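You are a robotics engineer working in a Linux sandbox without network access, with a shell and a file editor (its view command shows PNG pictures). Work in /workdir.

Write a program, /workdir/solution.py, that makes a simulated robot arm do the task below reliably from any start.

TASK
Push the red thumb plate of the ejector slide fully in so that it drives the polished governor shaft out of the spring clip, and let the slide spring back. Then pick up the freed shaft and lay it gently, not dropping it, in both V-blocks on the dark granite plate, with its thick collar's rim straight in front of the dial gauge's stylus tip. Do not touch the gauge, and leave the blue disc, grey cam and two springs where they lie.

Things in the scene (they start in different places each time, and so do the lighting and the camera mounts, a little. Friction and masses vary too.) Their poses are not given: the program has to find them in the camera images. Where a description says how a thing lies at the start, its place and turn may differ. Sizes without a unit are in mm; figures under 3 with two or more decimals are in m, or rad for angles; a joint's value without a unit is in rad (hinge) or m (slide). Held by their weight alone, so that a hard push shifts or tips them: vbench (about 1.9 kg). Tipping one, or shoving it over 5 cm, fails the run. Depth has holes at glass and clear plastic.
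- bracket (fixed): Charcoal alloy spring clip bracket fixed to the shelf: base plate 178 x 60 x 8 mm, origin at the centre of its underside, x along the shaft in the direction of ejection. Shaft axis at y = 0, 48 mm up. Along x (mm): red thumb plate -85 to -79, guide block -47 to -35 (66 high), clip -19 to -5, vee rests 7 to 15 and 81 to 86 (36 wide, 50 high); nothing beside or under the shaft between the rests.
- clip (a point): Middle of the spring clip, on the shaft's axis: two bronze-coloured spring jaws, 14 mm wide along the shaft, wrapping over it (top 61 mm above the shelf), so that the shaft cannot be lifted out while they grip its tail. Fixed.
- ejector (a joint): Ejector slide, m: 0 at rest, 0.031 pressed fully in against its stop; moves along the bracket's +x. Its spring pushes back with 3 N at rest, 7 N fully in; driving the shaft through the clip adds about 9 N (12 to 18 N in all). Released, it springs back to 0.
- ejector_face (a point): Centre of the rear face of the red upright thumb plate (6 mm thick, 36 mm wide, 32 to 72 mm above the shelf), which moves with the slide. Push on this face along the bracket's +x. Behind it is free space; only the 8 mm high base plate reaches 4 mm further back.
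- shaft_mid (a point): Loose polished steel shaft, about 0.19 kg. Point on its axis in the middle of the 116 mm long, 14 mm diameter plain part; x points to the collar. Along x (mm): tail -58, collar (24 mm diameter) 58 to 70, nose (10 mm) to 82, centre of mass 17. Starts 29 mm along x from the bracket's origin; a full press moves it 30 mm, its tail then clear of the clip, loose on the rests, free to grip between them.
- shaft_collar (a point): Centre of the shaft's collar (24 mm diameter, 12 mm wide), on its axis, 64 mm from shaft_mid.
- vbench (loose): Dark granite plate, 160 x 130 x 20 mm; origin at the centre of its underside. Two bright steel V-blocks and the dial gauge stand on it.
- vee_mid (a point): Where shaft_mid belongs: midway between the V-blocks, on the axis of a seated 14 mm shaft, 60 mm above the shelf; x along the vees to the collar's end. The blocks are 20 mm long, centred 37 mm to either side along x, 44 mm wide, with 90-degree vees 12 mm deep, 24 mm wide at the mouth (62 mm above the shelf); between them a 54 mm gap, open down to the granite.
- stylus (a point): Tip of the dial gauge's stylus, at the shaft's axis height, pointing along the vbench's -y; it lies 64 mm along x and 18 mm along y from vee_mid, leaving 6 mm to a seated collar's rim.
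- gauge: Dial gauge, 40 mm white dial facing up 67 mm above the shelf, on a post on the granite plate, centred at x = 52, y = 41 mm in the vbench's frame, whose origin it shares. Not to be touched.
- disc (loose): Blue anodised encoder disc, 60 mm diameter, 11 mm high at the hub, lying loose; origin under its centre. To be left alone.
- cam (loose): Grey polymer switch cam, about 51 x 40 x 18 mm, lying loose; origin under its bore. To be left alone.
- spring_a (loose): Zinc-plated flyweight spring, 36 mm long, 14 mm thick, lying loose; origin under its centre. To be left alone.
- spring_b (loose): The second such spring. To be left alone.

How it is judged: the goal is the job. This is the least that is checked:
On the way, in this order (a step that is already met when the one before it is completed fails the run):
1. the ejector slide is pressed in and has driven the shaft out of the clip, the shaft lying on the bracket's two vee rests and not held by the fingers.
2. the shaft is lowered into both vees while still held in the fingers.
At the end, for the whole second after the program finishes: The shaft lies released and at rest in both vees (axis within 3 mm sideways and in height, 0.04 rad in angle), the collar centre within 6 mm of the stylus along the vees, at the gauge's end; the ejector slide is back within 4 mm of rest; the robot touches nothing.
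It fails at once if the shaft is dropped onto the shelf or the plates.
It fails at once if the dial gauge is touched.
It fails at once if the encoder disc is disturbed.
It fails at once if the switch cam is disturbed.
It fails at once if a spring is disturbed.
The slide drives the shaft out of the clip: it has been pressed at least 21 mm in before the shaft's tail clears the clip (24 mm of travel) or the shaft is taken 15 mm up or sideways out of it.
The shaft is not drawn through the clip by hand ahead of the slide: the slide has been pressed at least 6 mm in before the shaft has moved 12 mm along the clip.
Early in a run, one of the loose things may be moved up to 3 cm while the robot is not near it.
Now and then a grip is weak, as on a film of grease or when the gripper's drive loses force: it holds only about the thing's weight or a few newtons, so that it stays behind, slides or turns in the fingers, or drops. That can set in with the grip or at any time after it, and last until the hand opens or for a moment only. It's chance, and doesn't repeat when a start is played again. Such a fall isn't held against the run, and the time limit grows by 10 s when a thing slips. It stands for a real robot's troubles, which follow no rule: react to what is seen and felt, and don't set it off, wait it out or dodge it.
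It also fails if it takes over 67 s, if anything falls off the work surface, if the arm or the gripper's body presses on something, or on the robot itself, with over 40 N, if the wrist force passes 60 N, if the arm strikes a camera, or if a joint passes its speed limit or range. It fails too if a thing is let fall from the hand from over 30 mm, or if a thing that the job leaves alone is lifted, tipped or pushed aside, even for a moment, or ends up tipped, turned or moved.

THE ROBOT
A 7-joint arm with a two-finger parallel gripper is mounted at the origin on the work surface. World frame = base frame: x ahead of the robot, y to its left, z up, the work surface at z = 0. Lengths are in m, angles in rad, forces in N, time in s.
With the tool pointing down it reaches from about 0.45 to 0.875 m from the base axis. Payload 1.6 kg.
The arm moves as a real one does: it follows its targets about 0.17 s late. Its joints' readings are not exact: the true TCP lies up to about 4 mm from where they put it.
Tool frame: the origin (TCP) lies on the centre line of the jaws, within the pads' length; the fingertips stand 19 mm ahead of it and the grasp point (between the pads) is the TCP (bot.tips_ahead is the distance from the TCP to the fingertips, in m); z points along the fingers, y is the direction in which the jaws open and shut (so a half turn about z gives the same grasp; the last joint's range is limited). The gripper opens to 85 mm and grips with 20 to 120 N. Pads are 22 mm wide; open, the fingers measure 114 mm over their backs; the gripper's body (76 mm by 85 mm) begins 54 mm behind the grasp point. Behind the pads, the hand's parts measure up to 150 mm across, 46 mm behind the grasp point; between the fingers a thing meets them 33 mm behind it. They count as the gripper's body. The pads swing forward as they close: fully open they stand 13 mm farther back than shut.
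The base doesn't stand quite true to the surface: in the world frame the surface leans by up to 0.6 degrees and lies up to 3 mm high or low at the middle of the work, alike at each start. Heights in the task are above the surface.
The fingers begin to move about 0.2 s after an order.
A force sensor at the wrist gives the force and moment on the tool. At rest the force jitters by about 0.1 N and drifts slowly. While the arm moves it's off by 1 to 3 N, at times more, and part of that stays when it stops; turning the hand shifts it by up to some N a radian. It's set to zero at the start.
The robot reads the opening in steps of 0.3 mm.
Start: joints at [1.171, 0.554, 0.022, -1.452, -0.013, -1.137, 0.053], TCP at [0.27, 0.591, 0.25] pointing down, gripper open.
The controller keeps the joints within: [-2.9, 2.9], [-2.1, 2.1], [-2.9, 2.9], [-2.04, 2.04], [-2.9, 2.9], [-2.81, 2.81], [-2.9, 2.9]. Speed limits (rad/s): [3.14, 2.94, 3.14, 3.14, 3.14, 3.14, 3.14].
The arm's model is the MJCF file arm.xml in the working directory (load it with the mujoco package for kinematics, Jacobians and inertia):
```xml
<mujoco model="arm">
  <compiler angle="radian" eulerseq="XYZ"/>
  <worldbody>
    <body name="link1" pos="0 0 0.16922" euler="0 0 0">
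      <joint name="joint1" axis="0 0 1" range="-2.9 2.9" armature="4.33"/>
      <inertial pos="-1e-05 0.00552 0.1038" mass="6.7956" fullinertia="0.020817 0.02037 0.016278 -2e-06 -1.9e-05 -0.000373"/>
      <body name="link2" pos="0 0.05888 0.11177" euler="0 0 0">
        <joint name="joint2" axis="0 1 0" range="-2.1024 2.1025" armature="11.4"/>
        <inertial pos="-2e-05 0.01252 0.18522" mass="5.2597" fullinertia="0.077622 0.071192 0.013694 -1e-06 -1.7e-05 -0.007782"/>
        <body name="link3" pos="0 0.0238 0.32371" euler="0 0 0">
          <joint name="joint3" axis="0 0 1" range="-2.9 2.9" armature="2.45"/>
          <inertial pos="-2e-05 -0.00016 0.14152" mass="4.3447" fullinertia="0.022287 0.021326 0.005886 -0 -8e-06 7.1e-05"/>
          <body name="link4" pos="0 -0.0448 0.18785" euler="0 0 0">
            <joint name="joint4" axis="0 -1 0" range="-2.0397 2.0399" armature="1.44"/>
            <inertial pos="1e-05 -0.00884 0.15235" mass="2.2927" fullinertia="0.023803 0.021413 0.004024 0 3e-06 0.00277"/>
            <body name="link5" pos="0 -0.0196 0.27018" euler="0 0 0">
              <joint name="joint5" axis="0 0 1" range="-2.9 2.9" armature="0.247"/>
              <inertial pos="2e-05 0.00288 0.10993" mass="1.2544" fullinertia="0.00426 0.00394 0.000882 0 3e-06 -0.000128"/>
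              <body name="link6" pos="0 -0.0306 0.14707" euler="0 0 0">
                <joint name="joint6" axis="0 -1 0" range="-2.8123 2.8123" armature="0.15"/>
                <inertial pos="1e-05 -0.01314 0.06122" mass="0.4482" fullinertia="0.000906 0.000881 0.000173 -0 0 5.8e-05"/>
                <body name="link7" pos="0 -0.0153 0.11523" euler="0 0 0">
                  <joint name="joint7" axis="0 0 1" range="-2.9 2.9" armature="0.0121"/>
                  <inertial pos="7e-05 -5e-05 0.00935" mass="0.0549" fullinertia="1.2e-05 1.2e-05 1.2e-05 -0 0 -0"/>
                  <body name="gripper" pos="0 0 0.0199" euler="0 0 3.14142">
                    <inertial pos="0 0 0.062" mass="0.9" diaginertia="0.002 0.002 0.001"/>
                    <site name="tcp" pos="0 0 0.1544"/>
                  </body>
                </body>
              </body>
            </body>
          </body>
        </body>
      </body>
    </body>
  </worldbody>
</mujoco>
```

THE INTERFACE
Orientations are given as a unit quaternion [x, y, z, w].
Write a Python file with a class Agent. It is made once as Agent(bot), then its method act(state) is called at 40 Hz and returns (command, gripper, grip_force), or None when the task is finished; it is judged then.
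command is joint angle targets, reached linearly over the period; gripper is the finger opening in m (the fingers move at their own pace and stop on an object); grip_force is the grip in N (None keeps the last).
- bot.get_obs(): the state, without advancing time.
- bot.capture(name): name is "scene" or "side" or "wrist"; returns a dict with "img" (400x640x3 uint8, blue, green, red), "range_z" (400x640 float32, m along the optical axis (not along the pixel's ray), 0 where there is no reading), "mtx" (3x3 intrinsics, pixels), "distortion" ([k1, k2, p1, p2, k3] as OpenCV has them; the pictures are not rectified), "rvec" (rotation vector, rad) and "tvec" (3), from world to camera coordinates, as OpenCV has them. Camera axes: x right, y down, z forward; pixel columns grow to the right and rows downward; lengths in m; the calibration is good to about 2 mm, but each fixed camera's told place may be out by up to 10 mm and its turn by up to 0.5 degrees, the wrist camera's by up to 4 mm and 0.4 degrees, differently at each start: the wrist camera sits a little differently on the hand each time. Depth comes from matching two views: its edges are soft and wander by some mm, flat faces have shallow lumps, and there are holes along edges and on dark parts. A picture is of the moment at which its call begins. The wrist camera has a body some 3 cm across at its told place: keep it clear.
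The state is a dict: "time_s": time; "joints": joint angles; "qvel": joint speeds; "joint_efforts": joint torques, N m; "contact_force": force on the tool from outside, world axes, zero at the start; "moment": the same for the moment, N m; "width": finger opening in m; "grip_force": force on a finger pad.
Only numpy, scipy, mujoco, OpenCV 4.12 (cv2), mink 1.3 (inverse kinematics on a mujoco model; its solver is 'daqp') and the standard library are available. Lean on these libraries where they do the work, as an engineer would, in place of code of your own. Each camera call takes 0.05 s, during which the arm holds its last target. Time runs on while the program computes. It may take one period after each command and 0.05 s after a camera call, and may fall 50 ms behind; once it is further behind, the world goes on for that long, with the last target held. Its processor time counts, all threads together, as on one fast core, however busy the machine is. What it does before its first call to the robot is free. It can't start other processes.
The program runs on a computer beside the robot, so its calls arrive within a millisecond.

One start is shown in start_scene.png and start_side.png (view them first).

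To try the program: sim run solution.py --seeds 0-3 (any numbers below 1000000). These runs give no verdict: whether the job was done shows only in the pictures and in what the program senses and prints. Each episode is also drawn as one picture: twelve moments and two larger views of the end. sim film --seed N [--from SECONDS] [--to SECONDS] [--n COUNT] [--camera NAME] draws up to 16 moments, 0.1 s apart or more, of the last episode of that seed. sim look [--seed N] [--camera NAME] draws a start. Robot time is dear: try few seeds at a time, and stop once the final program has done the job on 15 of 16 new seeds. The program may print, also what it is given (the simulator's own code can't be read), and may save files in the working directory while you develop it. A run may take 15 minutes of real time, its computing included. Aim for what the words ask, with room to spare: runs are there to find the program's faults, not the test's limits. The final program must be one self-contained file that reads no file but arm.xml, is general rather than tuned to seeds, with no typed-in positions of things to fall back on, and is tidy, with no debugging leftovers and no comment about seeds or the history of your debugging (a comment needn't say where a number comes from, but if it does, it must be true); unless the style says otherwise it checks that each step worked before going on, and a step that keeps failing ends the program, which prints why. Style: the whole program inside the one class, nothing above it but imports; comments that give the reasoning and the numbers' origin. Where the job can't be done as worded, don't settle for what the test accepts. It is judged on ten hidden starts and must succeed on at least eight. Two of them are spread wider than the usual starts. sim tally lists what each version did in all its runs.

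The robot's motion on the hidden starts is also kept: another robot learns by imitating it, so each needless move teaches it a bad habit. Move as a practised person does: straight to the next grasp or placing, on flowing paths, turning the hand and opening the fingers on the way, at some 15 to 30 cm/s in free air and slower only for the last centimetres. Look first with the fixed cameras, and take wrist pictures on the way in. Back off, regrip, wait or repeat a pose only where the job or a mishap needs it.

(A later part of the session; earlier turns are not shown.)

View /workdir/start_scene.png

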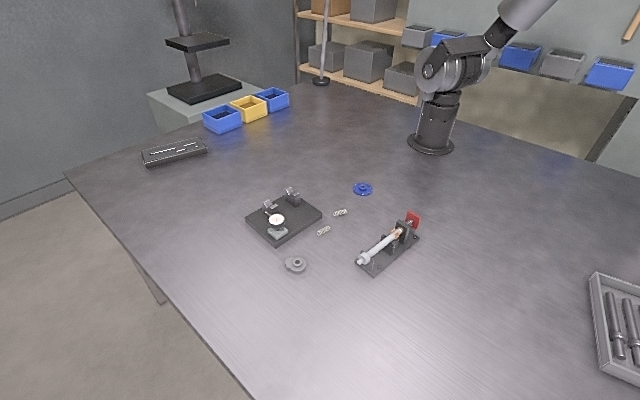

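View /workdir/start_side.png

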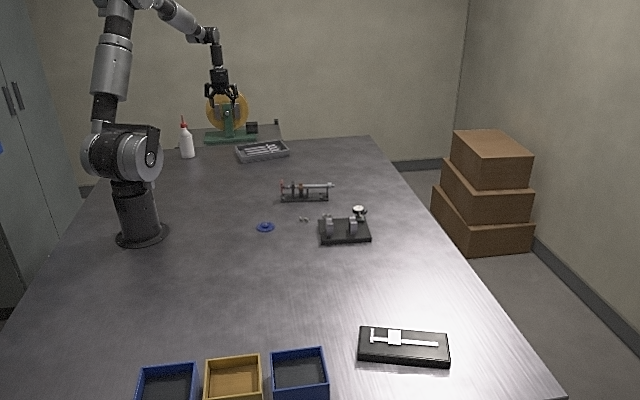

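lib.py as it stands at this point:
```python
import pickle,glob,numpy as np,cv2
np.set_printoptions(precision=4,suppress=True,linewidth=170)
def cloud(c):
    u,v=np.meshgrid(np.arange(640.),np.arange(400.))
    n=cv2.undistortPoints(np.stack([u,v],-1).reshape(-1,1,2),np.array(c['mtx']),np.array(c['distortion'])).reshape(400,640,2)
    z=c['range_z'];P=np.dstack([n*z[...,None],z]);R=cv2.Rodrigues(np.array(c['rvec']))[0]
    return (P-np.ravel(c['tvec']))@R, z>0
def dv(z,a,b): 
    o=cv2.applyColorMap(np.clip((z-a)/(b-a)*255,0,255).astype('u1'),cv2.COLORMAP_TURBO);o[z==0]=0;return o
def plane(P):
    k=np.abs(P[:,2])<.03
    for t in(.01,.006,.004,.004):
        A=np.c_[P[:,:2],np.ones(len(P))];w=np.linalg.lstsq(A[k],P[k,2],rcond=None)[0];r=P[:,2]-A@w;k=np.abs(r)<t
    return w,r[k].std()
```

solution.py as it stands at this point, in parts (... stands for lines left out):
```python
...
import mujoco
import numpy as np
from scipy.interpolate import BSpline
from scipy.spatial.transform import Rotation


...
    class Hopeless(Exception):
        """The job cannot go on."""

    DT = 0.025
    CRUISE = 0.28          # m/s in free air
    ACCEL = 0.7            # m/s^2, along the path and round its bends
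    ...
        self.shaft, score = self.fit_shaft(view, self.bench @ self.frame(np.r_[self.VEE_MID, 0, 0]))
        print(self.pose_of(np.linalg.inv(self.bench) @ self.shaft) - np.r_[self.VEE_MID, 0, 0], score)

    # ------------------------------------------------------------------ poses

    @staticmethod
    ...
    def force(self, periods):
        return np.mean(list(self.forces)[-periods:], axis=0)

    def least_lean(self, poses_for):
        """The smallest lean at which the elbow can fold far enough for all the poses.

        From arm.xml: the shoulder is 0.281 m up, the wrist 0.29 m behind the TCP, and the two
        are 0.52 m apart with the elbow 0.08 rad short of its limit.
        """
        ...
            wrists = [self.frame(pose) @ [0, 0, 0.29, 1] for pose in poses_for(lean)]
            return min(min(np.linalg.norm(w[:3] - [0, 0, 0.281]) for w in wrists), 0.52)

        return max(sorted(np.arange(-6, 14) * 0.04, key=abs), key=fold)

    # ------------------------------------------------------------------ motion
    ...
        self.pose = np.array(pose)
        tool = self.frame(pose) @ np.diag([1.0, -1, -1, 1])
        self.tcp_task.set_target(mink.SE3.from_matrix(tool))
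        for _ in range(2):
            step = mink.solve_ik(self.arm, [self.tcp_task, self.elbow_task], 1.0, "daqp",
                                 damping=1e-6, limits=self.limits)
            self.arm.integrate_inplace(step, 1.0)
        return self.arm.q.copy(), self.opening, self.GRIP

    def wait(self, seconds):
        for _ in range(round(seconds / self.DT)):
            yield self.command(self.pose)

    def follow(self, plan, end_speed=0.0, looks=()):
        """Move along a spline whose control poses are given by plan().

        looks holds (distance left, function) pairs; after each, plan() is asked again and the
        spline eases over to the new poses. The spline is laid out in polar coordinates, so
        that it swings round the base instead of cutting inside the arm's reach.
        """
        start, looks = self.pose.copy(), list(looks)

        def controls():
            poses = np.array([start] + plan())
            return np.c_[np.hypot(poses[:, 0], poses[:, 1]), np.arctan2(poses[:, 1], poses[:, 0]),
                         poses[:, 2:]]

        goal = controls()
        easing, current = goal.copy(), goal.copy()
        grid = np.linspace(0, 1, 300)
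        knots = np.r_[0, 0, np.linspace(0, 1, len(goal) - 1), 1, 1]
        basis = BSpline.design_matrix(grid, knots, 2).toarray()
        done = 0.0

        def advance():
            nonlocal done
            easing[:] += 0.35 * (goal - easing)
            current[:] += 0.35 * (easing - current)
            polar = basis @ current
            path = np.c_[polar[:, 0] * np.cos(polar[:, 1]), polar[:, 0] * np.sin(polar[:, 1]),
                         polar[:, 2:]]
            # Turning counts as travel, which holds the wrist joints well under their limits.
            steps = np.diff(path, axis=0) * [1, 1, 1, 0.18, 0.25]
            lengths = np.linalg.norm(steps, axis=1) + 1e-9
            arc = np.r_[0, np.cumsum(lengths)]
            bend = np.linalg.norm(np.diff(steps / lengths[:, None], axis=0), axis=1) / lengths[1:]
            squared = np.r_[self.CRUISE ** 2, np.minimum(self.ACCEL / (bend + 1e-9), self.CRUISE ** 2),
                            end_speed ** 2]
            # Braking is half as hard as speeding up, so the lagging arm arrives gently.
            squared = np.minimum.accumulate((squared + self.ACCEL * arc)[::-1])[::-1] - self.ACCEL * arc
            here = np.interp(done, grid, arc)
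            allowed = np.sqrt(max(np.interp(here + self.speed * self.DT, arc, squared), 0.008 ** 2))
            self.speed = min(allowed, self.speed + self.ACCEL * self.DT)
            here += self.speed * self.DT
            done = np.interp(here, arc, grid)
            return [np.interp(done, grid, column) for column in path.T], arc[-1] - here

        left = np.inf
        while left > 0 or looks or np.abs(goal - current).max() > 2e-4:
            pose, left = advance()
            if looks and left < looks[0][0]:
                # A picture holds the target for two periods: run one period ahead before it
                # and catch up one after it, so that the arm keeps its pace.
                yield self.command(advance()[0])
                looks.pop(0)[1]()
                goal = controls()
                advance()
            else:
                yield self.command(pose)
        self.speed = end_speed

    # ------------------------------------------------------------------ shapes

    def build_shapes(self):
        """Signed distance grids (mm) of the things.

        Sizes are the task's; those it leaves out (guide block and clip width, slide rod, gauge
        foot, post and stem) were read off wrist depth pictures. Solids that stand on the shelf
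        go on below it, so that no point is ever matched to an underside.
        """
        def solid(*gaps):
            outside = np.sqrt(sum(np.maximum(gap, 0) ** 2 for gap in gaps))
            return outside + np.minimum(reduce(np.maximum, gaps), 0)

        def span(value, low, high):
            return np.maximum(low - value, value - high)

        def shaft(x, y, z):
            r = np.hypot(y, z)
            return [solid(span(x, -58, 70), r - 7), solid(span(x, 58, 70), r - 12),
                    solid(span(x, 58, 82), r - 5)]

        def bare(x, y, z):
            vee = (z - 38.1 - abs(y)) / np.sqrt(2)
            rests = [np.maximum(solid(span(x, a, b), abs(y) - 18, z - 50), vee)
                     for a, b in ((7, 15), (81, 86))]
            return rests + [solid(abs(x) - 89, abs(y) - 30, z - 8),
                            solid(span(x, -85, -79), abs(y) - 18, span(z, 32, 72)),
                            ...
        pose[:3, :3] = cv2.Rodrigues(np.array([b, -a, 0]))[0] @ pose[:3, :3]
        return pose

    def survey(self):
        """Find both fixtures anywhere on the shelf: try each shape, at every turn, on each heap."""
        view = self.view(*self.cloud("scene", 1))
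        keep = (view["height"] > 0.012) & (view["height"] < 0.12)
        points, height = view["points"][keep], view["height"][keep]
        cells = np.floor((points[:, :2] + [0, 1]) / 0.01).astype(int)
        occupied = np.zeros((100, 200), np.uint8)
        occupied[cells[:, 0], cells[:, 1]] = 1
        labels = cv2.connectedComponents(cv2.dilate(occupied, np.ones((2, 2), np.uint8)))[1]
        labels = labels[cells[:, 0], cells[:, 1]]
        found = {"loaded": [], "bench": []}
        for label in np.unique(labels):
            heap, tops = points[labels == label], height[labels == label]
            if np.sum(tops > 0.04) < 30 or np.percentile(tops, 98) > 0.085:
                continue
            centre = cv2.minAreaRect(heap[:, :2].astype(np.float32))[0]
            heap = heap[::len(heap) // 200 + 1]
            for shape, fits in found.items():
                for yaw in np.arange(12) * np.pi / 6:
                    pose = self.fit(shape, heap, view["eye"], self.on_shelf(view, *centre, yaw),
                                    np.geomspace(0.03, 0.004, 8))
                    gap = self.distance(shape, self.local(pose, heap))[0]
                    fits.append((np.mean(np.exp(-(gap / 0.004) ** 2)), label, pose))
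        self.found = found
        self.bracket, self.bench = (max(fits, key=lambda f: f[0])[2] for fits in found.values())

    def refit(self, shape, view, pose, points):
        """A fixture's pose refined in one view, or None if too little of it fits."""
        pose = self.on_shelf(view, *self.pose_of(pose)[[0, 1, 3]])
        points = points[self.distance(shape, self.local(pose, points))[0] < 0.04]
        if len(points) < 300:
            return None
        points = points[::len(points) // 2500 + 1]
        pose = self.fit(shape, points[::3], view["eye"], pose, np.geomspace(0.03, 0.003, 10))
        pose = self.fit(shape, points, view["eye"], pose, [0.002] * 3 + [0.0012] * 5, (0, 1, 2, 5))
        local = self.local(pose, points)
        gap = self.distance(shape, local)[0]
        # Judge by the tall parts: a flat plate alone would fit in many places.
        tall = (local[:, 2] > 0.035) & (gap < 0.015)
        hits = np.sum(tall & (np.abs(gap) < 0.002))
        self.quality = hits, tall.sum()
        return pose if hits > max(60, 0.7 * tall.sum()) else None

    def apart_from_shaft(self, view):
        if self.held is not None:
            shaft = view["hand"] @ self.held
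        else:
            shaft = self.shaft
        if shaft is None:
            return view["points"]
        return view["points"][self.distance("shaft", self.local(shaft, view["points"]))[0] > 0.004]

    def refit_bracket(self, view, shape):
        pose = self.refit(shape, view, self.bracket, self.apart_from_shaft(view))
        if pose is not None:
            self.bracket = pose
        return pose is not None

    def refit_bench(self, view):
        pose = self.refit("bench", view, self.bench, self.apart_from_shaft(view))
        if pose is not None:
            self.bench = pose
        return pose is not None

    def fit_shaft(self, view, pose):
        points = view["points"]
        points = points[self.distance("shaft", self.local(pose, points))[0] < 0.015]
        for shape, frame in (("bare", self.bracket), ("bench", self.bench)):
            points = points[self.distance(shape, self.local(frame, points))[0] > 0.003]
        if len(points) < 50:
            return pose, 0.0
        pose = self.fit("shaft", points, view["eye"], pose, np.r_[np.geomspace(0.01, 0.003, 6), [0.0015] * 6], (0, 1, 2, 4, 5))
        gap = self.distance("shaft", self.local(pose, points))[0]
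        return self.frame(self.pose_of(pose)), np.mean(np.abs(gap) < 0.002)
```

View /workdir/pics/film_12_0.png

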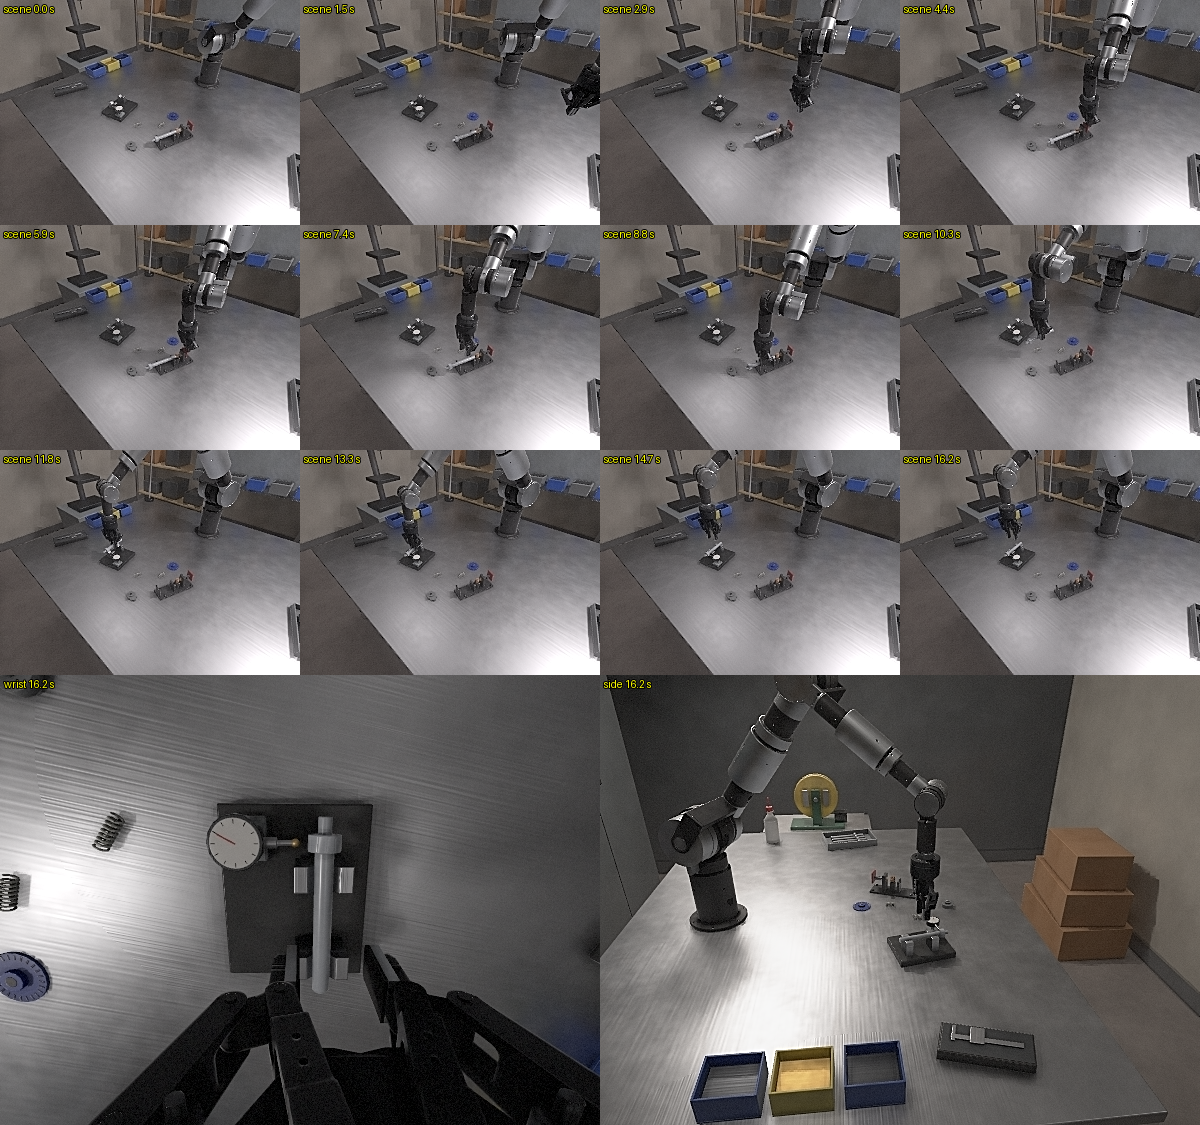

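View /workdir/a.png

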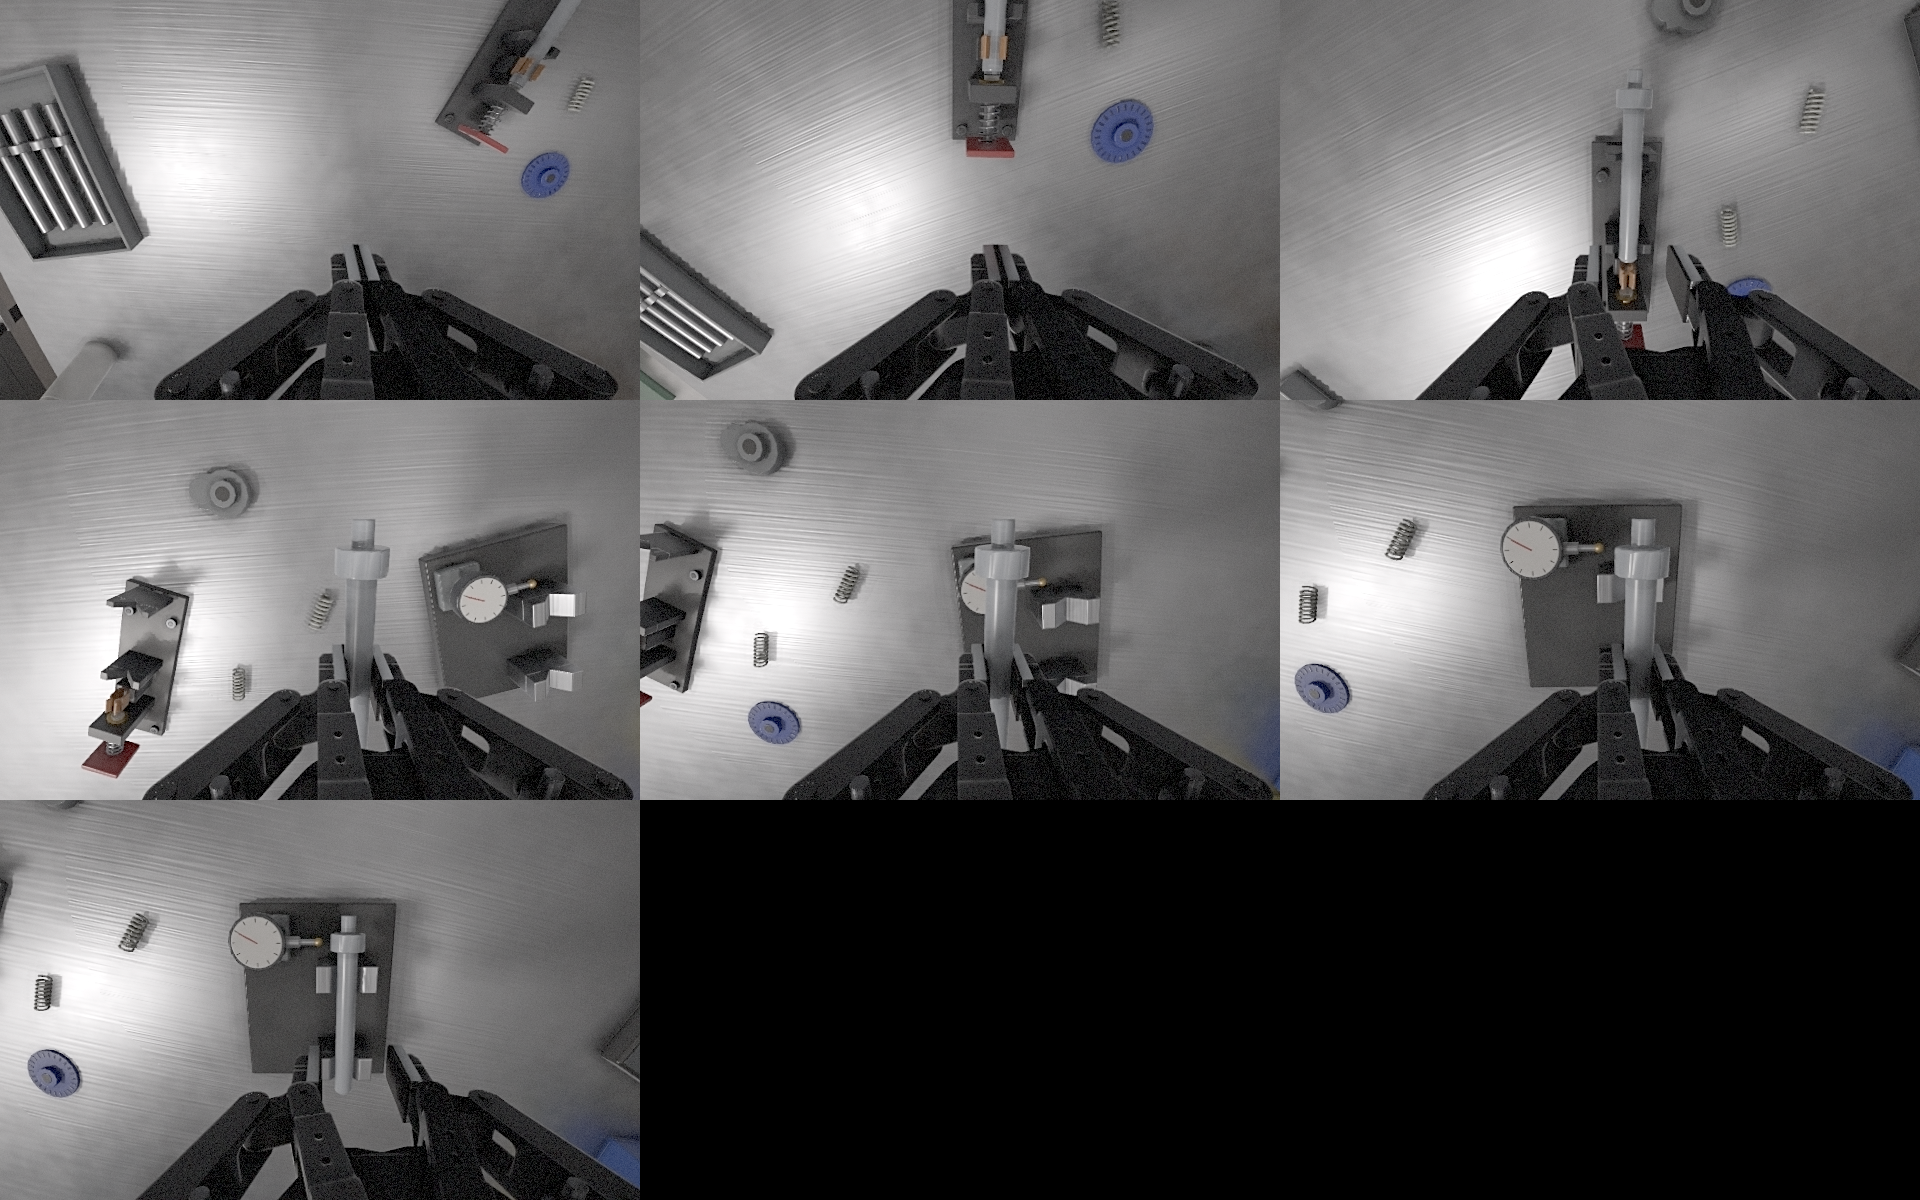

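```bash
cd /workdir; cp solution.py v1_solution.py; cat > edit.py <<'E'
s=open('v1_solution.py').read()
def between(a,b,new):
    global s
    i=s.index(a);j=s.index(b,i) if b else len(s);s=s[:i]+new+s[j:]
def rep(a,b):
    global s
    assert s.count(a)==1,a;s=s.replace(a,b)
rep("from scipy.spatial.transform","from scipy.spatial import cKDTree\nfrom scipy.spatial.transform")
between("    DT = 0.025","    # ------------------------------------------------------------------ poses",'''    DT = 0.025             # s, the control period
    CRUISE = 0.28          # m/s in free air
    ACCEL = 0.8            # m/s^2, along the path and round its bends
    VOXEL = 1.5            # mm, grid of the shape models
    TRIES = 5              # about as many as fit into the 67 s allowed

    PAD_HALF = 0.011       # half the pads' 22 mm width
    OPENING = 0.036        # leaves 11 mm on each side of the 14 mm shaft
    FIRM, LIGHT = 60.0, 20.0   # N; the light grip lets a vee turn a drooping shaft level
    # The grip is as near the centre of mass (17 mm) as the bracket allows: the far rest begins
    # 22 mm along the ejected shaft, which leaves 4 mm beside the pads.
    GRIP_AT = 0.007

    PLATE_X = -0.085       # rear face of the thumb plate, bracket frame
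    STROKE = 0.031
    PRESS_HEIGHT = 0.065   # TCP; the fingertips then reach 26 mm down the 40 mm plate
    # shaft_mid in the vbench's frame: x follows from the gauge's and the stylus's given places,
    # y was measured in wrist depth pictures.
    VEE_MID = np.array([-0.012, -0.022, 0.060])
    UP = np.array([0, 0, 1.0, 0, 0])

    def __init__(self, bot):
        cv2.setNumThreads(1)
        self.bot = bot
        model = mujoco.MjModel.from_xml_path("arm.xml")
        self.arm = mink.Configuration(model)       # follows the commands
        self.sensed = mink.Configuration(model)    # follows the readings
        self.tcp_task = mink.FrameTask("tcp", "site", position_cost=1.0, orientation_cost=0.1)
        # The spare joint is spent on keeping the elbow upright.
        self.elbow_task = mink.PostureTask(model, cost=[0, 0, 0.003, 0, 0, 0, 0])
        self.elbow_task.set_target(np.zeros(7))
        self.limits = [mink.ConfigurationLimit(model, min_distance_from_limits=0.03),
                       mink.VelocityLimit(model, {f"joint{i}": 2.4 for i in range(1, 8)})]
        self.shapes = self.build_shapes()
        self.rays = {}
        self.random = np.random.default_rng(0)
        self.camera_shift = np.zeros(3)
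        self.forces = deque(maxlen=8)
        self.opening, self.grip, self.speed = 0.085, self.FIRM, 0.0
        self.bracket = self.bench = self.shaft = None
        self.held = None                           # the shaft's pose in the hand's frame
        self.obstacles = np.empty((0, 3))          # points of loose things near a fallen shaft
        self.script = self.job()

    def act(self, state):
        self.state = state
        self.forces.append(np.array(state["contact_force"]))
        try:
            return next(self.script, None)
        except (self.Hopeless, self.Mishap) as reason:
            print(f"Gave up at {state['time_s']:.1f} s: {reason}")
            return None

    # ------------------------------------------------------------------ the job

    def job(self):
        self.arm.update(np.array(self.state["joints"]))
        self.pose = self.pose_of(self.hand())
        self.calibrate_wrist_camera()
        self.survey()
        self.shaft = self.bracket @ self.frame([0.029, 0, 0.048, 0, 0])
        for attempt in range(self.TRIES):
            try:
                if attempt:
                    yield from self.take_stock()
                if self.held is None:
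                    lead_in = (yield from self.eject()) if self.in_clip() else None
                    yield from self.pick(lead_in)
                yield from self.carry()
                seated = yield from self.seat()
                yield from self.release(seated)
                return
            except self.Mishap as mishap:
                print(f"At {self.state['time_s']:.1f} s: {mishap}")
                reason = mishap
        raise self.Hopeless(f"{self.TRIES} tries failed, the last because {reason}")

    def in_clip(self):
        """Whether the shaft lies on the bracket with its tail short of the clip's far edge."""
        x, y, z = self.local(self.bracket, self.shaft[:3, 3])
        aligned = self.shaft[:3, 0] @ self.bracket[:3, 0] > 0.99
        return aligned and np.hypot(y, z - 0.048) < 0.005 and x - 0.058 < -0.005

    def eject(self):
        """Push the thumb plate to its stop with the shut fingers; returns the way back out."""
        self.opening = 0.0
        z = self.PRESS_HEIGHT
        lean = self.least_lean(lambda a: [self.at(self.bracket, self.PLATE_X - 0.035, 0, z, a)])
        # Leaning fingers meet the plate's top edge, 72 mm up, a little early.
        touch = self.PLATE_X - self.PAD_HALF / np.cos(lean) - (0.072 - z) * np.tan(lean)

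        def spot(x, height):
            return self.at(self.bracket, touch + x, 0, height, lean)

        def first_look():
            self.refit_bracket(self.wrist_view(), "loaded")

        def last_look():
            if not self.refit_bracket(self.wrist_view(), "loaded"):
                raise self.Mishap("the wrist camera did not find the bracket")

        x = -0.005
        yield from self.follow(
            lambda: [spot(-0.010, 0.21), spot(-0.026, 0.11), spot(-0.022, z), spot(x, z)],
            end_speed=0.05, looks=[(0.20, first_look), (0.085, last_look)])

        # The arm yields about 1 mm per 2.3 N here, so the target has to run past the stop. The
        # stop is told from the clip's drag (up to 18 N) by the hand standing still under load.
        free_force, travel = self.force(8), deque(maxlen=5)
        while True:
            travel.append(self.local(self.bracket, self.hand()[:3, 3])[0] - touch)
            push = (free_force - self.force(2)) @ self.bracket[:3, 0]
            at_stop = travel[-1] > self.STROKE - 0.004 and travel[-1] - travel[0] < 0.0004
            if (at_stop and push > 11) or push > 30 or x > self.STROKE + 0.02:
                break
            # Slow toward the end, so that the freed shaft is not flung on.
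            x += self.DT * np.interp(travel[-1], [0.012, 0.022], [0.05, 0.02])
            yield self.command(spot(x, z))
        self.speed = 0.0
        # Whether the shaft really came out is checked by the pictures on the way to it.
        self.shaft = self.bracket @ self.frame([0.059, 0, 0.048, 0, 0])
        # Backing off on a slant lets the slide follow the fingers home before they leave it.
        return [spot(-0.004, z + 0.004), spot(-0.022, z + 0.03), spot(0.0, 0.135)]

    def pick(self, lead_in):
        """Grip the loose shaft, coming from the thumb plate (lead_in) or from free air."""
        along, rise, opening, lean = self.choose_grip()

        def plan():
            grip = self.at(self.shaft, along, 0, 0, lean) + rise * self.UP
            return (lead_in or []) + [grip + 0.10 * self.UP, grip + 0.045 * self.UP, grip]

        def spread():
            self.opening = opening

        def check_slide():
            view = self.wrist_view()
            self.refit_bracket(view, "bare")
            # Only the thumb plate stands higher than the 66 mm guide block.
            x, y, z = self.local(self.bracket, view["points"]).T
            top = (z > 0.068) & (z < 0.076) & (np.abs(y) < 0.02) & (x > -0.095) & (x < -0.045)
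            if top.sum() > 10 and np.median(x[top]) > self.PLATE_X + 0.010:
                raise self.Mishap("the slide did not spring back")

        def check_shaft():
            view = self.wrist_view()
            pose, support = self.fit_shaft(self.loose_points(view), view["eye"], self.shaft)
            if not support:
                raise self.Mishap("the shaft is not where it was expected")
            moved = np.linalg.norm(pose[:3, 3] - self.shaft[:3, 3])
            self.shaft = pose
            if self.in_clip() or moved > 0.012:
                raise self.Mishap("the shaft is still in the clip or has moved")
            nonlocal along, rise
            along, rise = self.choose_grip([opening])[:2]

        self.grip = self.FIRM
        if lead_in:
            # The fingers answer 0.2 s late, so they part just as they leave the plate.
            yield from self.follow(plan, cues=[(0.05, spread)],
                                   looks=[(0.14, check_slide), (0.065, check_shaft)])
        else:
            spread()
            yield from self.follow(plan, looks=[(0.055, check_shaft)])

        self.opening = 0.0
        if not (yield from self.until(lambda: self.state["grip_force"] > 0.6 * self.FIRM, 1.0)):
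            raise self.Mishap("the grip is weak")
        if not 0.009 < self.state["width"] < 0.017:
            raise self.Mishap("the fingers did not close on the 14 mm shaft")
        self.held = np.linalg.inv(self.hand()) @ self.shaft

    def choose_grip(self, openings=(OPENING, 0.026)):
        """Where along the shaft, how far above its axis, how wide and at what lean to grip.

        The usual grip comes first; the others serve a shaft that has fallen or lies askew.
        """
        # The vees are taken 30 mm nearer than seen, as the plate may have been moved since.
        lean = self.least_lean(lambda a: [self.at(self.shaft, self.GRIP_AT, 0, 0, a),
                                          self.at(self.bench, *(self.VEE_MID - [0.03, 0, 0]), a)])
        loose = cKDTree(self.obstacles) if len(self.obstacles) else None
        best = None
        for along in self.GRIP_AT + 0.001 * np.array([0, -2, -5, 4, -9, -13, -18, 9, 14, -26, -33, -40]):
            for opening in openings:
                outline = self.hand_outline(opening)
                for rise in (0.0, 0.005, 0.009, 0.011, 0.013):
                    hand = self.frame(self.at(self.shaft, along, 0, 0, lean) + rise * self.UP)
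                    points = outline @ hand[:3, :3].T + hand[:3, 3]
                    gaps = [self.local(self.bench, points)[:, 2].min() + 0.001,
                            self.distance("bare", self.local(self.bracket, points))[0].min(),
                            self.distance("bench", self.local(self.bench, points))[0].min()]
                    if loose is not None:
                        gaps.append(loose.query(points, distance_upper_bound=0.02)[0].min() - 0.002)
                    if min(gaps) > 0.0025:
                        return along, rise, opening, lean
                    if best is None or min(gaps) > best[0]:
                        best = min(gaps), (along, rise, opening, lean)
        if best[0] < -0.002:
            raise self.Hopeless("there is no room for the fingers where the shaft lies")
        return best[1]

    def hand_outline(self, opening):
        """Points on the fingers and on the linkage, which spreads to 150 mm at 46 mm back."""
        back = opening / 2 + 0.014
        return np.array([
            (x, side * y, z)
            for z in (-0.019, -0.012, -0.004, 0.006, 0.019, 0.032, 0.046)
            for x in np.linspace(-1, 1, 5) * np.interp(z, [0.019, 0.032], [self.PAD_HALF, 0.02])
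            for y in np.linspace(0.007, np.interp(z, [0.019, 0.046], [back, 0.075]), 5)
            for side in (-1, 1)])

    def seating(self):
        """The hand pose that seats the shaft as it lies in the fingers, and its droop there.

        The hand makes up for a shaft that has turned or slid as far as the arm's reach and the
        54 mm gap between the blocks allow. The vees level out the rest of a turn; the rest of
        a slide is put right by gripping again.
        """
        held = self.pose_of(self.held)
        along = self.local(self.held, np.zeros(3))[0]
        goal = self.at(self.bench, *(self.VEE_MID + [np.clip(along, -0.012, 0.012), 0, 0]))
        least = self.least_lean(lambda a: [goal + [0, 0, 0, 0, a]], np.arange(-6, 14) * 0.04)
        # least_lean() keeps some reach in hand, of which 0.08 rad may be used here.
        lean = np.clip(-held[4], max(least - 0.08, -0.24), 0.55)
        pose = goal + [0, 0, 0, -held[3], lean]
        pose[:3] -= self.frame(pose)[:3, :3] @ (self.held @ [along, 0, 0, 1])[:3]
        # The shaft's ends reach up to 80 mm from the fingers.
        return pose, 0.08 * abs(np.sin(lean + held[4]))

    def check_hold(self):
        if self.state["width"] < 0.008:
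            raise self.Mishap("the shaft slipped out of the fingers")

    def look_at_held_shaft(self):
        """Measure the shaft in the fingers and the vees; says whether the vees were seen."""
        view = self.wrist_view()
        bench_seen = self.refit_bench(view)
        points = self.loose_points(view)
        points = points[np.linalg.norm(points - view["hand"][:3, 3], axis=1) < 0.13]
        pose, support = self.fit_shaft(points, view["eye"], view["hand"] @ self.held)
        if not support:
            pose = self.find_shaft(points, view["eye"])
        if pose is None or not self.between_fingers(view["hand"], pose):
            raise self.Mishap("the shaft is not seen in the fingers")
        self.held = np.linalg.inv(view["hand"]) @ pose
        return bench_seen

    def between_fingers(self, hand, shaft):
        x, y, z = self.local(shaft, hand[:3, 3])
        return abs(x) < 0.07 and abs(y) < 0.006 and abs(z) < 0.026

    def carry(self):
        """Lift the shaft and bring it, in one arc, to just above the vees."""
        start = self.pose.copy()

        def plan():
            seat, droop = self.seating()
            seat = seat + droop * self.UP
            # The arc stays 50 mm over the 67 mm gauge and 72 mm thumb plate; a shaft that is
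            # only being moved along the vees needs no more than a small lift.
            far = np.linalg.norm((seat - start)[:2]) + 0.1 * abs(seat[3] - start[3]) > 0.04
            top = seat[2] + (0.09 if far else 0.04)
            lift = max(top - start[2], 0.0)
            return [start + 0.5 * lift * self.UP, start + lift * self.UP,
                    np.r_[seat[:2], top, seat[3:]], seat + 0.5 * (top - seat[2]) * self.UP,
                    seat + 0.003 * self.UP]

        def last_look():
            if not self.look_at_held_shaft():
                raise self.Mishap("the wrist camera did not find the V-blocks")

        length = np.linalg.norm(np.diff(np.array([start] + plan())[:, :3], axis=0), axis=1).sum()
        looks = [(left, self.look_at_held_shaft) for left in (0.22, 0.11) if left < length - 0.09]
        yield from self.follow(plan, end_speed=0.01, watch=self.check_hold,
                               looks=looks + [(0.035, last_look)])

    def seat(self):
        """Lower until the vees carry the shaft; says whether it then lay in both, still held."""
        seat, droop = self.seating()
        above, free_force = 0.003 + droop, self.force(8)
        levelling = droop > 0.002
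        if levelling:
            self.grip = self.LIGHT
        # 4 N is the shaft's weight and as much again. A weak grip may never build it up, so the
        # descent also ends 4 mm past the expected seat.
        while above > -0.004:
            self.check_hold()
            limit = 25 if levelling and above > -0.002 else 4
            if (self.force(2) - free_force)[2] > limit:
                break
            above -= self.DT * np.interp(above, [0.002, 0.008], [0.007, 0.025])
            yield self.command(seat + above * self.UP)
        self.speed = 0.0
        self.look_at_held_shaft()
        _, side, height, turn, tilt = self.seat_error(self.hand() @ self.held)
        if height > 0.015:
            raise self.Mishap("the shaft stopped short of the vees")
        return max(abs(side), abs(height)) < 0.002 and max(abs(turn), abs(tilt)) < 0.03

    def seat_error(self, shaft):
        return self.pose_of(np.linalg.inv(self.bench) @ shaft) - np.r_[self.VEE_MID, 0, 0]

    def release(self, seated):
        """Let go, rise clear and check how the shaft lies."""
        self.shaft, self.held = self.hand() @ self.held, None
        self.opening = self.OPENING
        if not (yield from self.until(lambda: self.state["width"] > 0.016, 1.5)):
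            raise self.Hopeless("the fingers do not open")
        clear = self.pose + 0.07 * self.UP
        yield from self.follow(lambda: [clear])
        view = self.wrist_view()
        self.refit_bench(view)
        self.shaft, support = self.fit_shaft(self.loose_points(view), view["eye"], self.shaft)
        error = self.seat_error(self.shaft)
        # Somewhat inside the task's 6 mm, 3 mm and 0.04 rad, for the camera's own error.
        if not (seated and support and np.all(np.abs(error) < [0.004, 0.0025, 0.0025, 0.035, 0.035])):
            raise self.Mishap("the shaft was not laid properly in the vees")
        print(f"Done: the collar is {1000 * error[0]:+.1f} mm from the stylus along the vees, the "
              f"axis {1000 * error[1]:+.1f} mm sideways and {1000 * error[2]:+.1f} mm high.")

    def take_stock(self):
        """After a mishap: find out where the shaft is, in the fingers or lying somewhere."""
        if self.held is not None and self.state["width"] > 0.008:
            clear = np.r_[self.pose[:2], max(self.pose[2], 0.14), self.pose[3:]]
            yield from self.follow(lambda: [clear])
            yield from self.wait(0.2)
            try:
                if not self.look_at_held_shaft():
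                    self.survey()
                return
            except self.Mishap:
                if self.state["width"] > 0.008:
                    raise
        self.held, self.opening = None, self.OPENING
        yield from self.until(lambda: self.state["width"] > 0.016, 1.0)
        # Look from just above first, then from higher up, then round about.
        x, y, z, yaw, lean = self.pose
        for ahead, left, height in ((0, 0, max(z, 0.125)), (0.03, 0, 0.24), (0.16, 0, 0.26),
                                    (0.06, 0.2, 0.26), (0.06, -0.2, 0.26)):
            radial = np.array([x, y]) / np.hypot(x, y)
            spot = [x, y] + ahead * radial + left * np.array([-radial[1], radial[0]])
            spot *= min(1.0, 0.8 / np.linalg.norm(spot))
            yield from self.follow(lambda: [np.r_[spot, height, yaw, lean]])
            if (yield from self.locate_resting_shaft()):
                return
        raise self.Hopeless("the shaft is nowhere to be seen")

    def locate_resting_shaft(self):
        """Look until two pictures in a row agree, as a fallen shaft may still be rolling."""
        before = None
        for _ in range(20):
            yield from self.wait(0.2)
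            view = self.wrist_view()
            self.refit_bench(view)
            points = self.loose_points(view)
            pose = self.find_shaft(points, view["eye"])
            if pose is None:
                return False
            if before is not None and np.linalg.norm(pose[:3, 3] - before[:3, 3]) < 0.002:
                break
            before = pose
        self.shaft = pose
        self.obstacles = points[self.distance("shaft", self.local(pose, points))[0] > 0.008]
        return True

''')
between("    def least_lean","        From arm.xml",'''    def least_lean(self, poses_for, leans=sorted(np.arange(-6, 14) * 0.04, key=abs)):
        """The first of the leans at which the elbow can fold far enough for all the poses.

''')
rep("max(sorted(np.arange(-6, 14) * 0.04, key=abs), key=fold)","max(leans, key=fold)")
between("        for _ in range(2):\n            step = mink","    # ------------------------------------------------------------------ shapes",'''        for _ in range(2):
            rates = mink.solve_ik(self.arm, [self.tcp_task, self.elbow_task], self.DT / 2, "daqp",
                                  damping=1e-6, limits=self.limits)
            self.arm.integrate_inplace(rates, self.DT / 2)
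        return self.arm.q.copy(), self.opening, self.grip

    def until(self, condition, seconds):
        """Hold still until the condition is met; says whether that happened in time."""
        for _ in range(round(seconds / self.DT)):
            if condition():
                return True
            yield self.command(self.pose)
        return False

    def wait(self, seconds):
        yield from self.until(lambda: False, seconds)

    def follow(self, plan, end_speed=0.0, looks=(), cues=(), watch=lambda: None):
        """Move along a B-spline whose control poses are given by plan().

        looks are (distance left, function) pairs that take a picture; after each, plan() is
        asked again and the spline eases over to the new poses. cues are (distance gone,
        function) pairs. watch() runs every period. A mishap brakes the arm before it is passed
        on. The spline is laid out in polar coordinates, so that it swings round the base
        instead of cutting inside the arm's reach.
        """
        start, looks, cues = self.pose.copy(), list(looks), list(cues)

        def controls():
            x, y, z, yaw, lean = np.array([start] + plan()).T
            azimuth = np.arctan2(y, x)
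            # Counting the yaw from the radial direction keeps the last joint inside its range.
            turn = (yaw - azimuth + np.pi) % (2 * np.pi) - np.pi
            return np.c_[np.hypot(x, y), azimuth, z, turn, lean]

        goal = controls()
        easing, current = goal.copy(), goal.copy()
        degree, grid = min(3, len(goal) - 1), np.linspace(0, 1, 300)
        knots = np.r_[[0] * degree, np.linspace(0, 1, len(goal) - degree + 1), [1] * degree]
        basis = BSpline.design_matrix(grid, knots, degree).toarray()
        progress, gone, left, mishap = 0.0, 0.0, np.inf, None

        def advance():
            nonlocal progress, gone, left
            easing[:] += 0.35 * (goal - easing)
            current[:] += 0.35 * (easing - current)
            reach, azimuth, z, turn, lean = (basis @ current).T
            path = np.c_[reach * np.cos(azimuth), reach * np.sin(azimuth), z, turn + azimuth, lean]
            # Turning counts as travel, which holds the wrist joints well under their limits.
            steps = np.diff(path, axis=0) * [1, 1, 1, 0.18, 0.25]
            lengths = np.linalg.norm(steps, axis=1) + 1e-9
            arc = np.r_[0, np.cumsum(lengths)]
            bend = np.linalg.norm(np.diff(steps / lengths[:, None], axis=0), axis=1) / lengths[1:]
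            squared = np.minimum(np.r_[np.inf, self.ACCEL / (bend + 1e-9), end_speed ** 2],
                                 self.CRUISE ** 2)
            # Slowing down is half as hard as speeding up, so that the lagging arm arrives gently.
            ramp = self.ACCEL * arc
            squared = np.minimum.accumulate((squared + ramp)[::-1])[::-1] - ramp
            gone = np.interp(progress, grid, arc)
            allowed = np.sqrt(max(np.interp(gone + self.speed * self.DT, arc, squared), 0.008 ** 2))
            change = self.ACCEL * self.DT * (-2 if mishap else 1)
            self.speed = np.clip(self.speed + change, 0, allowed)
            gone += self.speed * self.DT
            progress, left = np.interp(gone, arc, grid), arc[-1] - gone
            return [np.interp(progress, grid, column) for column in path.T]

        while left > 0 or looks or np.abs(goal - current).max() > 2e-4:
            pose = advance()
            if cues and gone > cues[0][0]:
                cues.pop(0)[1]()
            looking = looks and left < looks[0][0]
            # A picture holds the target for two periods: run one period ahead before it and
            # catch up one after it, so that the arm keeps its pace.
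            yield self.command(advance() if looking else pose)
            if mishap and self.speed == 0:
                break
            try:
                if looking:
                    looks.pop(0)[1]()
                    goal = controls()
                    advance()
                watch()
                # Past its first centimetres a move touches nothing; the sensor's own error
                # stays under 10 N.
                if gone > 0.04 and np.linalg.norm(self.force(2)) > 25:
                    raise self.Mishap("the hand ran into something")
            except self.Mishap as trouble:
                mishap, looks = mishap or trouble, []
        self.speed = 0.0 if mishap else end_speed
        if mishap:
            raise mishap

''')
between("    def survey(self)",None,'''    def survey(self):
        """Find both fixtures with a fixed camera: try each shape, at every turn, on each heap."""
        for camera in ("scene", "side"):
            view = self.view(*self.cloud(camera, 1))
            keep = (view["height"] > 0.012) & (view["height"] < 0.10)
            points, height = view["points"][keep], view["height"][keep]
            cells = self.cells(points)
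            occupied = np.zeros((100, 200), np.uint8)
            occupied[cells] = 1
            heaps = cv2.connectedComponents(cv2.dilate(occupied, np.ones((2, 2), np.uint8)))[1]
            labels = heaps[cells]
            fits = {"loaded": [], "bench": []}
            for label in np.unique(labels):
                heap, tops = points[labels == label], height[labels == label]
                # Both fixtures have parts between 40 and 72 mm high, and none higher.
                if np.sum(tops > 0.04) < 30 or np.percentile(tops, 98) > 0.085:
                    continue
                for shape, found in fits.items():
                    found.append((*self.fit_at_any_turn(shape, heap, view), label))
            best = [max(found, key=lambda fit: fit[0]) for found in fits.values() if found]
            # In trial pictures the right heap scored about 0.8 and a wrong one up to 0.4.
            if best and min(fit[0] for fit in best) > 0.5 and best[0][2] != best[1][2]:
                break
        else:
            raise self.Hopeless("the fixed cameras do not find the bracket and the granite plate")
        # The bracket is fixed, so a later survey can add nothing to what is known of it.
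        if self.bracket is None:
            self.bracket = best[0][1]
            # Other big heaps, such as the tray of spare shafts, are never searched for the shaft.
            big = np.bincount(heaps.ravel()) > 100
            big[[0, best[0][2], best[1][2]]] = False
            self.clutter = cv2.dilate(big[heaps].astype(np.uint8), np.ones((5, 5), np.uint8)) > 0
        self.bench = best[1][1]

    @staticmethod
    def cells(points):
        """Indices into a map of the shelf with 10 mm cells."""
        return tuple(np.clip((points[:, :2] + [0, 1]) / 0.01, 0, [99, 199]).astype(int).T)

    def fit_at_any_turn(self, shape, heap, view):
        """The share of a heap's points that a shape explains at best, and its pose then."""
        def settle(pose, points, scales):
            pose = self.fit(shape, points, view["eye"], pose, scales)
            gap = self.distance(shape, self.local(pose, points))[0]
            return np.mean(np.exp(-(gap / 0.004) ** 2)), pose

        centre = cv2.minAreaRect(heap[:, :2].astype(np.float32))[0]
        rough = [settle(self.on_shelf(view, *centre, yaw), heap[::len(heap) // 200 + 1],
                        np.geomspace(0.03, 0.004, 8)) for yaw in np.arange(12) * np.pi / 6]
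        rough.sort(key=lambda fit: -fit[0])
        fine = [settle(pose, heap[::len(heap) // 600 + 1], np.geomspace(0.01, 0.003, 10))
                for _, pose in rough[:3]]
        return max(fine, key=lambda fit: fit[0])

    def refit(self, shape, view, pose):
        """A fixture's pose refined in a wrist view, or None if too little of it fits."""
        pose, points = self.on_shelf(view, *self.pose_of(pose)[[0, 1, 3]]), view["points"]
        if shape != "loaded":
            shaft = self.shaft if self.held is None else view["hand"] @ self.held
            points = points[self.distance("shaft", self.local(shaft, points))[0] > 0.004]
        points = points[self.distance(shape, self.local(pose, points))[0] < 0.045]
        if len(points) < 300:
            return None
        points = points[::len(points) // 2500 + 1]
        pose = self.fit(shape, points[::3], view["eye"], pose, np.geomspace(0.03, 0.003, 14))
        pose = self.fit(shape, points, view["eye"], pose, [0.002] * 3 + [0.0012] * 5, (0, 1, 2, 5))
        local = self.local(pose, points)
        gap = self.distance(shape, local)[0]
        # Judge by the tall parts: a flat plate alone would fit in many places.
        tall = (local[:, 2] > 0.035) & (gap < 0.015)
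        hits = np.sum(tall & (np.abs(gap) < 0.002))
        return pose if hits > max(100, 0.6 * tall.sum()) else None

    def refit_bracket(self, view, shape):
        pose = self.refit(shape, view, self.bracket)
        if pose is not None:
            # A shaft that lies on the bracket goes with it.
            self.shaft = pose @ np.linalg.inv(self.bracket) @ self.shaft
            self.bracket = pose
        return pose is not None

    def refit_bench(self, view):
        pose = self.refit("bench", view, self.bench)
        if pose is not None:
            self.bench = pose
        return pose is not None

    def loose_points(self, view):
        """The points of a view that belong to neither fixture nor to the clutter."""
        points = view["points"][~self.clutter[self.cells(view["points"])]]
        for shape, frame in (("bare", self.bracket), ("bench", self.bench)):
            points = points[self.distance(shape, self.local(frame, points))[0] > 0.003]
        return points

    def fit_shaft(self, points, eye, pose):
        """The shaft's pose refined from a guess, and the number of points on it (0: no fit)."""
        near = points[self.distance("shaft", self.local(pose, points))[0] < 0.02]
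        if len(near) < 50:
            return pose, 0
        scales = np.r_[np.geomspace(0.01, 0.003, 8), [0.0015] * 6]
        pose = self.fit("shaft", near[::len(near) // 1200 + 1], eye, pose, scales, (0, 1, 2, 4, 5))
        pose = self.frame(self.pose_of(pose))
        local = self.local(pose, points)
        gap = self.distance("shaft", local)[0]
        on = local[np.abs(gap) < 0.002]
        # Only the collar fixes the shaft's place along its axis, so it has to be in sight,
        # together with at least 60 mm of the length and little that does not fit.
        collar = np.sum(np.hypot(on[:, 1], on[:, 2]) > 0.0105)
        length = len(np.unique(np.floor(on[:, 0] / 0.01)))
        good = collar > 0.05 * len(on) and length >= 6 and len(on) > 0.8 * np.sum(gap < 0.006)
        return pose, len(on) if good else 0

    def find_shaft(self, points, eye):
        """Search loose points for the shaft: fit it, both ways round, to the fullest lines."""
        best, most = None, 0
        rest = points[::len(points) // 1000 + 1]
        for _ in range(3):
            if len(rest) < 30:
                break
            first, second = self.random.choice(rest, (2, 300))
            apart = np.linalg.norm(second - first, axis=1)
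            pairs = (apart > 0.035) & (apart < 0.14)
            if not pairs.any():
                break
            axes = (second - first)[pairs] / apart[pairs, None]
            offsets = rest - (first + second)[pairs, None] / 2
            along = np.einsum("lpk,lk->lp", offsets, axes)
            close = (np.sum(offsets ** 2, axis=2) - along ** 2 < 0.011 ** 2) & (np.abs(along) < 0.10)
            line = close[close.sum(axis=1).argmax()]
            centre = rest[line].mean(axis=0)
            axis = np.linalg.svd(rest[line] - centre, full_matrices=False)[2][0]
            for forward in (axis, -axis):
                low, high = np.percentile((rest[line] - centre) @ forward, [1, 99])
                # Either end may be hidden, so start once from the nose and once from the tail.
                for mid in (high - 0.080, low + 0.056):
                    guess = np.eye(4)
                    guess[:3, 0], guess[:3, 3] = forward, centre + mid * forward - [0, 0, 0.005]
                    pose, support = self.fit_shaft(points, eye, self.frame(self.pose_of(guess)))
                    if support > most:
                        best, most = pose, support
            if best is not None:
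                break
            rest = rest[~line]
        return best
''')
open('solution.py','w').write(s)
E
python3 edit.py
cat > off2.py <<'E'
from lib import *
import time
from solution import Agent
class Bot:
    def capture(s,n):return s.d[n]
b=Bot();a=Agent(b)
def pp(T):return None if T is None else (a.pose_of(T)*1000).round(1)
for f in sorted(glob.glob('data/r_*')):
    d=pickle.load(open(f,'rb'));b.d={n:c for n,c,st in d['caps'][:2]};a.state=d['caps'][0][2];a.bracket=None;a.calibrate_wrist_camera();a.survey();print(pp(a.bracket),pp(a.bench),a.clutter.sum())
    for n,c,st in d['caps'][2:]:
        l=[l for l in d['log'] if l['st']['time_s']==st['time_s']][0]
        a.bracket,a.bench,a.held,a.state=l['br'],l['be'],l['held'],st;a.shaft=l['sh'] if l['sh'] is not None else l['br']@a.frame([.029,0,.048,0,0])
        b.d={n:c};v=a.wrist_view();t=time.time();P=a.loose_points(v);p=a.find_shaft(P,v['eye']);t=time.time()-t
        ref=a.shaft if a.held is None else v['hand']@a.held
        ok=[]
        for an in range(8):
            T=l['be']@a.frame([.042*np.cos(an*.785),.042*np.sin(an*.785),0,.15*(-1)**an,0]);r=a.refit('bench',v,T);ok.append('-' if r is None else '%.0f'%(1e3*np.linalg.norm(r[:2,3]-l['be'][:2,3])))
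        print(l['ph'],pp(p),pp(ref),'%.3f'%t,ok)
E
python3 off2.py
cat > kin.py <<'E'
from lib import *
from solution import Agent
import matplotlib
E
python3 kin.py
```

```text
[ 568.1  123.9    5.8 -387.5    4.5] [ 594.3 -221.6    4.1  216.9    1.9] 1595
eject/follow None [ 598.9  118.2   47.7 -390.1   -2.4] 0.073 ['-', '-', '-', '-', '-', '-', '-', '-']
eject/follow None [ 601.3  117.4   48.8 -386.5   -5.2] 0.071 ['-', '-', '-', '-', '-', '-', '-', '-']
pick/follow [ 628.2  108.2   48.8 -399.    -2. ] [ 628.2  108.2   48.8 -399.1   -2. ] 0.035 ['-', '-', '-', '-', '-', '-', '-', '-']
carry/follow [632.2 -78.2 141.2 -71.9   6.6] [632.2 -78.2 141.2 -71.9   6.5] 0.045 ['0', '0', '0', '0', '0', '0', '0', '0']
carry/follow [ 617.3 -185.8  138.5   85.8   -2.4] [ 617.3 -185.8  138.5   85.9   -2.3] 0.044 ['-', '0', '0', '0', '0', '0', '0', '0']
carry/follow [ 598.9 -255.5  120.2  191.9   -9.8] [ 598.9 -255.5  120.2  191.9   -9.7] 0.041 ['0', '0', '1', '0', '0', '0', '0', '1']
 [ 598.5 -256.6   61.2  193.1   -0.8] [ 598.  -257.2  138.8  206.    -4.1] 0.038 ['0', '0', '0', '0', '0', '0', '0', '0']
[ 609.4 -190.2   -7.8  388.    -4.2] [448.  228.4  -7.7 -62.   -3.7] 1552
eject/follow [ 633.2 -171.3   47.5  344.    -0.8] [ 632.7 -171.6   47.5  351.    -3.3] 0.131 ['25', '25', '25', '26', '25', '-', '-', '25']
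eject/follow None [ 634.4 -172.4   47.8  340.3   -3.2] 0.073 ['-', '-', '-', '-', '-', '-', '-', '-']
pick/follow [ 661.7 -159.7   47.7  344.1    1.2] [ 661.7 -159.7   47.7  344.2    1.2] 0.039 ['-', '-', '-', '-', '-', '-', '-', '-']
carry/follow [560.1  83.9 136.2 113.2   4.5] [560.1  83.9 136.2 113.2   4.5] 0.043 ['1', '0', '3', '0', '0', '0', '0', '6']
carry/follow [505.3 161.  135.   -8.1  -2.9] [505.3 161.  135.   -8.1  -2.9] 0.043 ['4', '0', '0', '0', '0', '0', '0', '0']
carry/follow [457.6 204.8 118.  -92.2  -9.9] [457.6 204.8 118.  -92.2  -9.9] 0.043 ['0', '0', '0', '0', '0', '0', '0', '0']
 [455.7 205.1  58.2 -91.5  -1.5] [455.  205.2 136.5 -94.3  -4.7] 0.038 ['0', '0', '0', '0', '0', '0', '0', '0']
Traceback (most recent call last):
  File "/workdir/kin.py", line 3, in <module>
    import matplotlib
ModuleNotFoundError: No module named 'matplotlib'
```

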